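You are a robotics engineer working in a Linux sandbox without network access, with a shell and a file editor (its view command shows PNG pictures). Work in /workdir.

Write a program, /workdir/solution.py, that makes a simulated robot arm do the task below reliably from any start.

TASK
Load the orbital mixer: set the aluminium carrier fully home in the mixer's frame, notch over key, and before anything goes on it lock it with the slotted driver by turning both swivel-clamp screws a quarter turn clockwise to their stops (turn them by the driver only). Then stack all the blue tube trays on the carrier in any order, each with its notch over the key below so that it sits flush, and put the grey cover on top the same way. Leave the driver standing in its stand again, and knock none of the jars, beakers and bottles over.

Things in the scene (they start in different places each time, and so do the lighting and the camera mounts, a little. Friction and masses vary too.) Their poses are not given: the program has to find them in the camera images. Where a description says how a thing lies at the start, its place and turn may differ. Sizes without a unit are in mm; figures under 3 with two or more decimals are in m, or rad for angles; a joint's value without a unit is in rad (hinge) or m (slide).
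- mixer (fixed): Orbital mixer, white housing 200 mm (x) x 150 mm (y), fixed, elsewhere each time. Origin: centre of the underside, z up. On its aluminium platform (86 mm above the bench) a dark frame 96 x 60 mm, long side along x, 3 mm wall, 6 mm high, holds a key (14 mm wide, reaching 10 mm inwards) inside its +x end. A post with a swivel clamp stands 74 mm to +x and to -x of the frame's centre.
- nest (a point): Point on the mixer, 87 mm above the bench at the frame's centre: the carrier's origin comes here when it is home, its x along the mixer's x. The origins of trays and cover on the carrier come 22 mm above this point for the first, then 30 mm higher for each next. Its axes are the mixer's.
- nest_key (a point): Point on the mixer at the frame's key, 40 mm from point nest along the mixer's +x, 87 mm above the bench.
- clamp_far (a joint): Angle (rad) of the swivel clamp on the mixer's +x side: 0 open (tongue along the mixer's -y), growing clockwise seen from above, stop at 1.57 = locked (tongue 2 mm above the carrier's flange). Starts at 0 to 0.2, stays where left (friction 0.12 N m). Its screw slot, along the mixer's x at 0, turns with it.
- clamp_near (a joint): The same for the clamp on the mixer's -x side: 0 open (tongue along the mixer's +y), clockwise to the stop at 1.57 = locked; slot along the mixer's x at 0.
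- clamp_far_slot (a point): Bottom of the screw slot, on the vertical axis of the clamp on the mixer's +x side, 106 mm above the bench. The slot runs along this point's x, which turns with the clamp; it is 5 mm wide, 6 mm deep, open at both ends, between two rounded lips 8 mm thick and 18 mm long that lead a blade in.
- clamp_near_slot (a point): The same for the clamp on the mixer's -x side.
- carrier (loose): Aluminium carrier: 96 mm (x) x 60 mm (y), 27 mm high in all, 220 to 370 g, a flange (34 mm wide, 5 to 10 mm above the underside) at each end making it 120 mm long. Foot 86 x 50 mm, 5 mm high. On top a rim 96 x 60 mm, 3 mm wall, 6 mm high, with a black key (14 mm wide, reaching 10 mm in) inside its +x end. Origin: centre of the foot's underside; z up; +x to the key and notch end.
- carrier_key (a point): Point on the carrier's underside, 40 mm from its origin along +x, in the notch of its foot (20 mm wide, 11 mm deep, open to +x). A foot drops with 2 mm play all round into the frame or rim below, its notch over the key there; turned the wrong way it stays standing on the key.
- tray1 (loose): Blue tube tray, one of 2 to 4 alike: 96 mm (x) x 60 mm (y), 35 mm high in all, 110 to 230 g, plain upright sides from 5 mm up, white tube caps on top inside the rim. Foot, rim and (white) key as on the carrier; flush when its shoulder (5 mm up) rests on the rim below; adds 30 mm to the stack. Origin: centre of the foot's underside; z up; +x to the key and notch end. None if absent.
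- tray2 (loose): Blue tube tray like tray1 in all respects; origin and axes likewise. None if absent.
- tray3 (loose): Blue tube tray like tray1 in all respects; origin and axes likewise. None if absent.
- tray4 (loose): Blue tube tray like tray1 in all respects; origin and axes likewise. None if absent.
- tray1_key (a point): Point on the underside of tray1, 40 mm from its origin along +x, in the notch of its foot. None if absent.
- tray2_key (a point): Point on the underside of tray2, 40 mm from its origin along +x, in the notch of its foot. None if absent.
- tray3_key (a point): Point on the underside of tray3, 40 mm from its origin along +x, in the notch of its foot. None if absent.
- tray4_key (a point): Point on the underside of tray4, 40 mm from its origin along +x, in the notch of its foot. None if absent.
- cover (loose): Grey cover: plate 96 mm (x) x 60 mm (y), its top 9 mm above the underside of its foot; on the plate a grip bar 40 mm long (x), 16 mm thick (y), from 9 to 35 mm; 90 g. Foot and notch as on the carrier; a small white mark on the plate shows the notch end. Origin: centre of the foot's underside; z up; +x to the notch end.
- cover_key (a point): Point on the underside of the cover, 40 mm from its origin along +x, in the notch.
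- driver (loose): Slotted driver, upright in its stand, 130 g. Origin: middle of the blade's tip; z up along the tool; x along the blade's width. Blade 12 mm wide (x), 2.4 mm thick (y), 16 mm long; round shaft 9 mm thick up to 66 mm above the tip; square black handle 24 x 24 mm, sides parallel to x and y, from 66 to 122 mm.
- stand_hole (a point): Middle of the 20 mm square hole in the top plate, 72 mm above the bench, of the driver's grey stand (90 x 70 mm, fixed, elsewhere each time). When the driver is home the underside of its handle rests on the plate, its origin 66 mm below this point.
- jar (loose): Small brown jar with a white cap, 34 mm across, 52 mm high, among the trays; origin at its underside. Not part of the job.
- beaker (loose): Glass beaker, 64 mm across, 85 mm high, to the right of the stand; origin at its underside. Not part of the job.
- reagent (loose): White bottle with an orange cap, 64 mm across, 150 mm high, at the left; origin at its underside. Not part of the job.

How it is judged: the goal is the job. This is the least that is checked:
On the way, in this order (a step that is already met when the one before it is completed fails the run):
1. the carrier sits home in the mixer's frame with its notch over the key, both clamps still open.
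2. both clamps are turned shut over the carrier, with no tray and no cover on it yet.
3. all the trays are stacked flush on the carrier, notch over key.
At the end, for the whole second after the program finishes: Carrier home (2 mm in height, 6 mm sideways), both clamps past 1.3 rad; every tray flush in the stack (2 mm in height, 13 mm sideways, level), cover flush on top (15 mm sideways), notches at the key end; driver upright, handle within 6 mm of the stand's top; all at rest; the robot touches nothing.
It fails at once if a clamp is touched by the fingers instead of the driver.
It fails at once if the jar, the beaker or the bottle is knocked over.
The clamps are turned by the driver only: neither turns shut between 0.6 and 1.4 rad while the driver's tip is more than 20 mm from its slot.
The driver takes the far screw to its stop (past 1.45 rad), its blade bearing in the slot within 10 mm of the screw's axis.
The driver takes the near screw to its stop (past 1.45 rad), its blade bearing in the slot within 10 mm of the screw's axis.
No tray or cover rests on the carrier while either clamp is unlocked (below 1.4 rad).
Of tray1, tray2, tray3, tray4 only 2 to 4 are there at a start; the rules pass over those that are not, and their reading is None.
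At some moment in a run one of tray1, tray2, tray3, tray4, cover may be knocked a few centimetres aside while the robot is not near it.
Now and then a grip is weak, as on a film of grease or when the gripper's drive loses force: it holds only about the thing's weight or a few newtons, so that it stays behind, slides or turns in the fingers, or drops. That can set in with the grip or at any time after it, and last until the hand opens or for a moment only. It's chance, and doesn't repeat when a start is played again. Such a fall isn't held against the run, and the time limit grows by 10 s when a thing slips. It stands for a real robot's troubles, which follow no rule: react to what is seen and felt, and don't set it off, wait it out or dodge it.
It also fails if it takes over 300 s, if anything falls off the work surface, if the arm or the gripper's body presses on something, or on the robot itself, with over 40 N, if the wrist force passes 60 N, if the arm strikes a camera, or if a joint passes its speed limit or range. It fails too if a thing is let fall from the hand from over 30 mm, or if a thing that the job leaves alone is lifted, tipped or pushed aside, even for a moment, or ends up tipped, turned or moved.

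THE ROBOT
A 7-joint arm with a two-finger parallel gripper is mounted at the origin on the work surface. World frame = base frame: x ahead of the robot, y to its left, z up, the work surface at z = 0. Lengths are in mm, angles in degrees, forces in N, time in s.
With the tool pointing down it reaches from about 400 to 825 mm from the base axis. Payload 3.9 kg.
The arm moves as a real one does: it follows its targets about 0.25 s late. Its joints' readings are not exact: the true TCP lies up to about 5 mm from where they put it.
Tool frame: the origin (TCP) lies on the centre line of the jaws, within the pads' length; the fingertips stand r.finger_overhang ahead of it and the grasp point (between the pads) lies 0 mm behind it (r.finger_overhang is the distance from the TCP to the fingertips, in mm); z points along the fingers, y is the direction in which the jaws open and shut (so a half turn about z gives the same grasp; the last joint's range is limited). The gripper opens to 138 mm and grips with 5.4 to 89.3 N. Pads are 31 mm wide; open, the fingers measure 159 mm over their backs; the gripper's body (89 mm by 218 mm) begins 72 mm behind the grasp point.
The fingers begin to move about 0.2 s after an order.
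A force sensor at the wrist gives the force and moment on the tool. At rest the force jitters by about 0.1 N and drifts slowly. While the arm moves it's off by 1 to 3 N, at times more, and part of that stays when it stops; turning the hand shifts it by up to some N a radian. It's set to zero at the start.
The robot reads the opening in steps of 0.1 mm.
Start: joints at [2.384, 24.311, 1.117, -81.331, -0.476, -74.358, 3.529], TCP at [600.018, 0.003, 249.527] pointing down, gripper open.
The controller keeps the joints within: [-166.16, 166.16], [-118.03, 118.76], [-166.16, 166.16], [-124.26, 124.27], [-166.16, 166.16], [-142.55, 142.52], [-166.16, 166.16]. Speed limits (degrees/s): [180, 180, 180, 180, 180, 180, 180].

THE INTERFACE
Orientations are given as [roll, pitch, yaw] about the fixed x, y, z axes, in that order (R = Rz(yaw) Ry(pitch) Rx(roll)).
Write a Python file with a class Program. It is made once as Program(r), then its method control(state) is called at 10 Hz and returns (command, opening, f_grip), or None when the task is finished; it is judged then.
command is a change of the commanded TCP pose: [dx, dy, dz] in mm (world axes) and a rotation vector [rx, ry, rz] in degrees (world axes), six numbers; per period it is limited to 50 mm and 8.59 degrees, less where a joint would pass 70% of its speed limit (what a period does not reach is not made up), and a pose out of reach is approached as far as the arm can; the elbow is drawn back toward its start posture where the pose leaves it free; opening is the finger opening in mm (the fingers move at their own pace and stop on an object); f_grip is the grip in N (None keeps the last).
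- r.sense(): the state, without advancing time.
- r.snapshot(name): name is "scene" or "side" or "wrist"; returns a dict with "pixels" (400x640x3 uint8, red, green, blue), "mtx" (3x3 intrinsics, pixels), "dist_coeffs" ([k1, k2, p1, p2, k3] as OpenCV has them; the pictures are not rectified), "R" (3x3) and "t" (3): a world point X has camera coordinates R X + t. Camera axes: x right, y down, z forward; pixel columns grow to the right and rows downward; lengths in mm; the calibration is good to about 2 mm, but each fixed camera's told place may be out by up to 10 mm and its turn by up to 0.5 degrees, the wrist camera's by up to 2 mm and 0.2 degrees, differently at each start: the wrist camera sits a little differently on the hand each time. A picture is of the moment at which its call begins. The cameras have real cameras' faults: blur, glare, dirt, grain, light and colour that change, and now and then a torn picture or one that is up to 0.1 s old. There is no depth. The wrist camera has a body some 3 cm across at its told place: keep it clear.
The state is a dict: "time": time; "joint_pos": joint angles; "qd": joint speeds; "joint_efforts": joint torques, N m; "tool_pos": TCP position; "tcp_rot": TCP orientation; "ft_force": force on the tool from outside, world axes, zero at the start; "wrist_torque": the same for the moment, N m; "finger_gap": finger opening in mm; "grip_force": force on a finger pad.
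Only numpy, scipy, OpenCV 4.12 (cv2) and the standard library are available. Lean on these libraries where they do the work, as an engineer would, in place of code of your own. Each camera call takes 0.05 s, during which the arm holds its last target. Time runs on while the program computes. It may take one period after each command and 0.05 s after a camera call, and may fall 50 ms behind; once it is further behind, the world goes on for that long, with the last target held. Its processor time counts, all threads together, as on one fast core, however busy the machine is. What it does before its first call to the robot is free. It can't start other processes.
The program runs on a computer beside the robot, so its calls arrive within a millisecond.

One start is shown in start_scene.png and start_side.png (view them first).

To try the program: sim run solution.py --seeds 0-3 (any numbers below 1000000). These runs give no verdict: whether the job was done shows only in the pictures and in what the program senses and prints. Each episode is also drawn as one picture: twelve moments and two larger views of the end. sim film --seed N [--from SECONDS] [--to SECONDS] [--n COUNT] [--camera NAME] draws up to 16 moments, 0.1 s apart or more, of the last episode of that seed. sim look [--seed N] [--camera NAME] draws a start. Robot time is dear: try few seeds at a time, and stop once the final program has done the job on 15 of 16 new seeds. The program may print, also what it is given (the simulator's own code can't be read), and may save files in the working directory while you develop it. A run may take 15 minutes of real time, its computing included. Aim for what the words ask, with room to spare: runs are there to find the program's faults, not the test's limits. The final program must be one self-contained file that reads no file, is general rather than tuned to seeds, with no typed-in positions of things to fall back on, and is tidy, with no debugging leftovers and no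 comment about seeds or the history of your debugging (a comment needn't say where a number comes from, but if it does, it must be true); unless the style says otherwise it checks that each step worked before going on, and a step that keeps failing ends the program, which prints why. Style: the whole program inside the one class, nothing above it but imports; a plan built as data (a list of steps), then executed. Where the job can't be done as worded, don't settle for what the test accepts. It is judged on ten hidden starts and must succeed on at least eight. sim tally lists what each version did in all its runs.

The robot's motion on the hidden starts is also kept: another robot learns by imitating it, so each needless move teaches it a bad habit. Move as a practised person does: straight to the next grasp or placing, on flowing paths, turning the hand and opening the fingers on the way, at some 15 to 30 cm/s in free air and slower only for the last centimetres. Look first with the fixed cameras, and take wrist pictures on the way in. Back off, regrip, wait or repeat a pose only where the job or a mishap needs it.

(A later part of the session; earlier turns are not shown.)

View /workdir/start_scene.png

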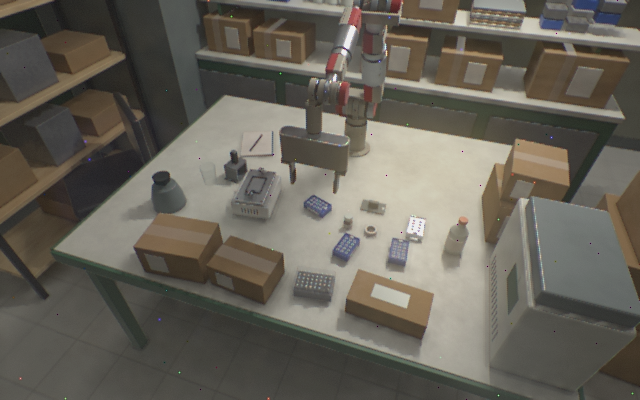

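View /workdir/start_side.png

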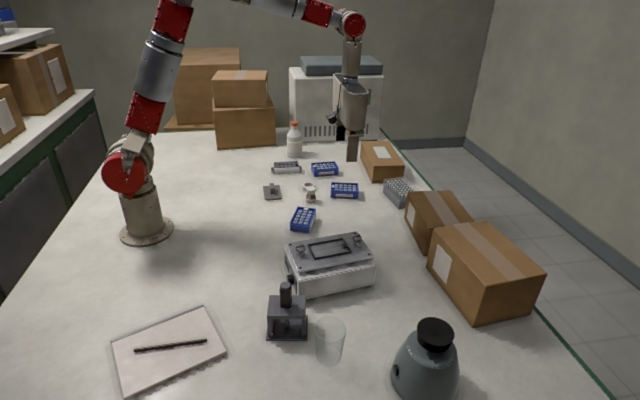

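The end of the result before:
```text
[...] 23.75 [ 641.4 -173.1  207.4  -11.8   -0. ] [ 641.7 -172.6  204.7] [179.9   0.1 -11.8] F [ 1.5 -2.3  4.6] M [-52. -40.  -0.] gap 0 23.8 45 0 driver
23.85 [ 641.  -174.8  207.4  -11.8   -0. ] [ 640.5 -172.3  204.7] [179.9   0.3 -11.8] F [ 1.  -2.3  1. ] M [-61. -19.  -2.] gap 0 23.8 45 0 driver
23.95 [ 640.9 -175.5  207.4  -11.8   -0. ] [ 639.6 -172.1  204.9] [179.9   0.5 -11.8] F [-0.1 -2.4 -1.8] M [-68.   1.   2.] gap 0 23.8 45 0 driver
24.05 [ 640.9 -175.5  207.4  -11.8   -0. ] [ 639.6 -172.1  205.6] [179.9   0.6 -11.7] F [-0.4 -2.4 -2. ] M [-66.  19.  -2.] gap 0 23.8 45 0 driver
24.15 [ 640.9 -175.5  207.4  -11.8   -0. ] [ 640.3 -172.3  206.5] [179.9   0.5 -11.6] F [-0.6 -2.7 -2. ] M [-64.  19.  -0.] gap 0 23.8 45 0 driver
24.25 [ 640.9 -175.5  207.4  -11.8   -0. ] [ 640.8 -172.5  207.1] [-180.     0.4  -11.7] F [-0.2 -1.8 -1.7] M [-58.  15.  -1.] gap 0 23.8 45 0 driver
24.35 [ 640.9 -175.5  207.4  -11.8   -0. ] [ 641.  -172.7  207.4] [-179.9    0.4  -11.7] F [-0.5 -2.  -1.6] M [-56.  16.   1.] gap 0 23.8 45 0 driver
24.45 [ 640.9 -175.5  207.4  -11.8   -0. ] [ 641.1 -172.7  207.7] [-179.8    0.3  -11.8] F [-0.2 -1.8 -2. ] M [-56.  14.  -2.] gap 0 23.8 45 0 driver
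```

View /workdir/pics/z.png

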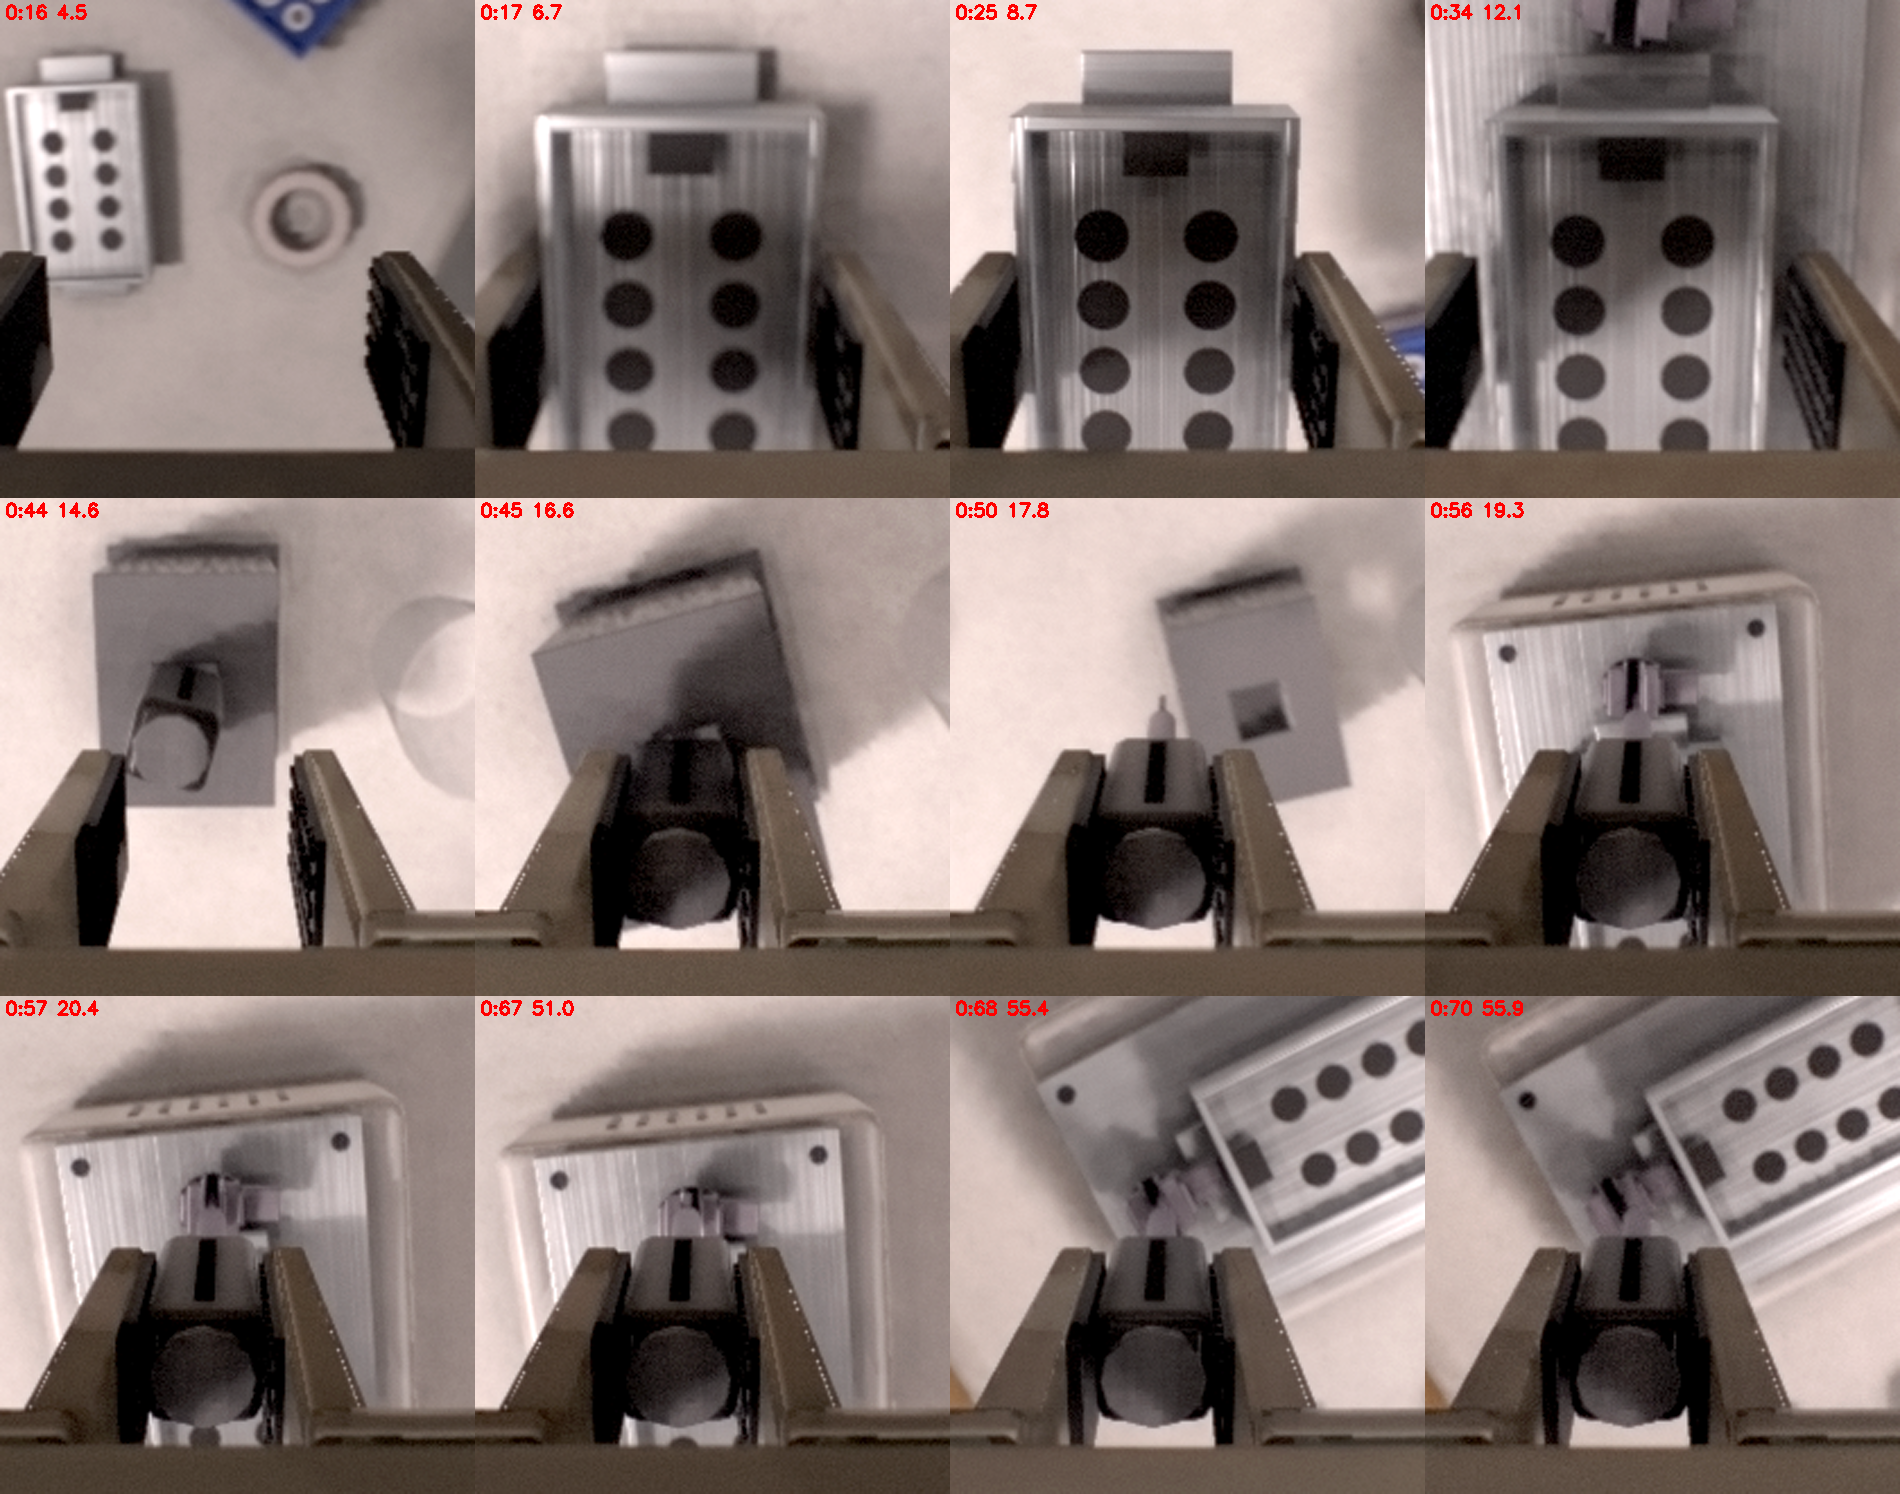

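```bash
cd /workdir; python3 dev/lg.py 0 16.2 17.8; cat > dev/cal.py <<'E'
import sys; sys.path.insert(0,'.'); sys.path.insert(0,'dev')
import numpy as np,cv2
from pic import load,pix
from solution import Program
from scipy.optimize import least_squares
np.set_printoptions(precision=2,suppress=True,linewidth=200)
class R:
    finger_overhang=11.
    def sense(s): return s.st
    def snapshot(s,n): return s.c
p=Program(R()); D={}
def run(r):
    if r not in D: D[r]=load(r)
    return D[r]
def V(r,k):
    d=run(r); n,st,c=d['shots'][k]; p.r.st=st; p.r.c=dict(c,pixels=pix(c)); p.mount=np.array([x for x in d['notes'] if x[2]=='mount'][0][3:]); return p.wrist_view()
def draw(v,h=None):
    px,ac,f,us,res=p.dbg; ok=p.sample(v.clear,px[None])[0]>0; c=(px[ok].max(0)+px[ok].min(0))/2; h=h or max(np.ptp(px[ok],axis=0).max()*.6,20); s=237/h
    im=cv2.warpAffine(v.rgb,np.array([[s,0,237-s*c[0]],[0,s,237-s*c[1]]]),(474,474),flags=cv2.INTER_CUBIC); im=(255*(im/np.percentile(im,99.5)).clip(0,1)**.7).astype(np.uint8)
    for a,u,r,o in zip(px,us,res,ok): cv2.circle(im,tuple(int(k) for k in (a-c)*s+237),2,(0,255,0) if u and abs(r)<.9 else (255,0,0) if o else (0,0,255),-1)
    return im
def sheet(ims,cols=4):
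    ims=list(ims)
    while len(ims)%cols: ims.append(ims[0]*0)
    cv2.imwrite('pics/z.png',np.vstack([np.hstack(ims[cols*k:cols*k+cols]) for k in range(len(ims)//cols)])[...,::-1])
def calib(name,make,x0,groups,zs=10.):
    "groups: (pose4, views, in_hand)"
    x=np.r_[x0,np.concatenate([g[0] for g in groups])].astype(float); n=len(x0); xi=x.copy(); w=np.full(len(x),.1); w[n+2::4]=zs
    T=lambda x,gi,v:(v.hand if groups[gi][2] else np.eye(4))@p.pose(*x[n+4*gi:n+4*gi+4])
    for reach in (4,3,3,2,2,2):
        p.models['m']=p.edge_points(make(x[:n])); obs=[]; ims=[]
        for gi,(g,views,ih) in enumerate(groups):
            for v in views:
                p.fit(v,'m',T(x,gi,v),[1e-3]*6,(reach,)); px,ac,f,us,_=p.dbg; obs.append((gi,v,px+ac*f[:,None],ac,us)); ims.append(draw(v))
        def F(x):
            m=p.edge_points(make(x[:n]))
            return np.r_[np.concatenate([((p.project(v,p.silhouette(m,T(x,gi,v),v.eye)[0])-tg)*ac).sum(1)[us] for gi,v,tg,ac,us in obs]),(x-xi)*w]
        r=least_squares(F,x,loss='soft_l1' if reach>2 else 'cauchy',f_scale=.5); x=r.x
    print(name,x[:n],'\n',x[n:].reshape(-1,4),'inl',np.mean(abs(r.fun)<.6).round(2)); return ims
E
cat > /tmp/c.py <<'E'
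import sys; sys.path.insert(0,'dev')
from cal import *
ims=calib('carrier',lambda a:[("box",0,0,a[8],a[9],27,27,0,1),("box",a[0],0,a[1],a[2],a[3],a[3],-1,1),("box",0,0,120,34,10,5,0,1)]+[("disc",a[4]*i+a[5],a[6]*j,a[7],a[7],a[10],a[10],-1,1) for i in range(4) for j in(-1,1)],
 [40.3,8.6,13.8,25,16,-26,12,10,96,60,21],[([-1.8,-.3,-24.6,0],[V(0,k) for k in(17,25,29)],1),([568.7,-166.9,88.3,-6.5],[V(0,k) for k in(36,38,68,71)],0),([421.5,401,0.5,16],[V(0,k) for k in(15,16)],0)])[::2]
ims+=calib('plate',lambda a:[("box",0,0,a[0],a[1],72,72,0,1),("box",0,0,20,20,72,72,0,1)],[80,60],[([405,-418,1.5,-10],[V(0,k) for k in(43,44,50,51)],0)])[1:]
ims+=calib('driver',lambda a:[("box",0,0,a[0],a[0],a[1],a[4],-1,1),("disc",0,0,a[2],a[2],a[3],a[3],1,1)],[23.5,119,20.4,124.5,66],[([1.5,-.3,-97,0],[V(0,k) for k in(50,52,56,68)],1),([402,-416,7.5,-25.4],[V(0,k) for k in(43,44)],0)])
sheet(ims)
E
python3 /tmp/c.py
```

View /workdir/pics/z.png

```text
16.25 [ 401.9 -416.1  104.6  -25.5    0. ] [ 401.9 -416.2  105.4] [-180.    -0.   -25.5] F [ 0.6 -0.5 -0.6] M [-3. -3. -1.] gap 0 37.9 0 0 None
16.35 [ 401.9 -416.1  104.6  -25.5    0. ] [ 402.1 -416.   104.9] [-180.    -0.   -25.4] F [ 0.6 -0.4 -0.3] M [-3. -2. -2.] gap 0 37.9 0 0 None
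16.45 [ 401.9 -416.1  104.6  -25.5    0. ] [ 402.1 -415.9  104.6] [-180.     0.   -25.4] F [ 0.8 -0.   0.2] M [ 1. -2. -4.] gap 0 23.8 45 0 None
16.55 [ 401.9 -416.1  110.4  -25.5    0. ] [ 402.1 -415.9  104.6] [-180.     0.   -25.4] F [ 0.7 -0.   2.5] M [ 3. -4. -4.] gap 0 23.8 45 11 driver
16.70 [ 401.9 -416.1  120.8  -25.5    0. ] [ 402.1 -415.9  104.5] [-180.     0.1  -25.4] F [0.3 0.5 5.8] M [12.  5. -3.] gap 0 23.8 45 0 driver
16.80 [ 401.9 -416.1  145.4  -25.5    0. ] [ 402.1 -415.9  104.5] [180.    0.1 -25.4] F [ 0.6 -0.   6.1] M [ 1. -6. -3.] gap 0 23.8 45 10 driver
16.95 [ 401.9 -416.1  163.4  -25.5    0. ] [ 399.6 -413.3  106.7] [-179.8    0.6  -25.5] F [ 0.2 -0.1 -2.9] M [-2.  0. -2.] gap 0 23.8 45 0 driver
17.05 [ 402.2 -415.8  190.4  -25.4   -0. ] [ 399.3 -412.8  118. ] [-179.8    0.7  -25.5] F [ 0.6  0.4 -2.5] M [ 2. -2.  1.] gap 0 23.8 45 11 driver
17.20 [ 405.4 -412.6  206.6  -25.3   -0. ] [ 401.  -415.2  143.5] [-179.9    0.2  -25.5] F [ 1.1 -0.7 -1.8] M [-4. -5. -2.] gap 0 23.8 45 0 driver
17.30 [ 417.  -400.9  221.3  -24.6   -0. ] [ 400.6 -414.4  159.3] [-179.9    0.4  -25.5] F [ 0.7 -0.4 -1. ] M [ 2.  1. -3.] gap 0 23.8 45 10 driver
17.45 [ 429.3 -388.4  224.6  -23.9   -0. ] [ 402.3 -414.4  185.8] [-180.     0.2  -25.5] F [ 0.4 -0.4 -1. ] M [-7. -4. -1.] gap 0 23.8 45 0 driver
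17.55 [ 454.5 -363.1  224.6  -22.5   -0. ] [ 404.4 -411.5  199. ] [180.    0.3 -25.4] F [-1.3 -1.7 -0.8] M [-12.  13.  -1.] gap 0 23.8 45 11 driver
17.70 [ 472.8 -344.7  224.6  -21.4   -0. ] [ 419.3 -398.4  214.8] [-179.9    0.1  -24.6] F [ 0.2 -0.6 -1.7] M [-4. -2. -2.] gap 0 23.8 45 0 driver
17.80 [ 500.  -316.7  224.4  -19.9   -0. ] [ 430.6 -387.4  219.8] [179.9   0.1 -24. ] F [-1.3 -1.2 -1.7] M [-14.  13.  -2.] gap 0 23.8 45 13 driver
carrier [ 40.11   9.18  13.73  26.65  15.91 -26.7   11.97  11.43  95.38  60.63  22.52] 
 [[  -0.85   -0.28  -24.6    -0.2 ]
 [ 570.06 -167.09   89.26   -6.71]
 [ 421.03  402.49    0.5    15.67]] inl 0.74
plate [80.15 59.75] 
 [[ 402.89 -417.67    1.5   -10.54]] inl 0.63
driver [ 22.43 123.66  20.19 126.77  73.61] 
 [[   1.62   -0.35  -97.      0.62]
 [ 402.73 -416.33    7.5   -25.66]] inl 0.78
```

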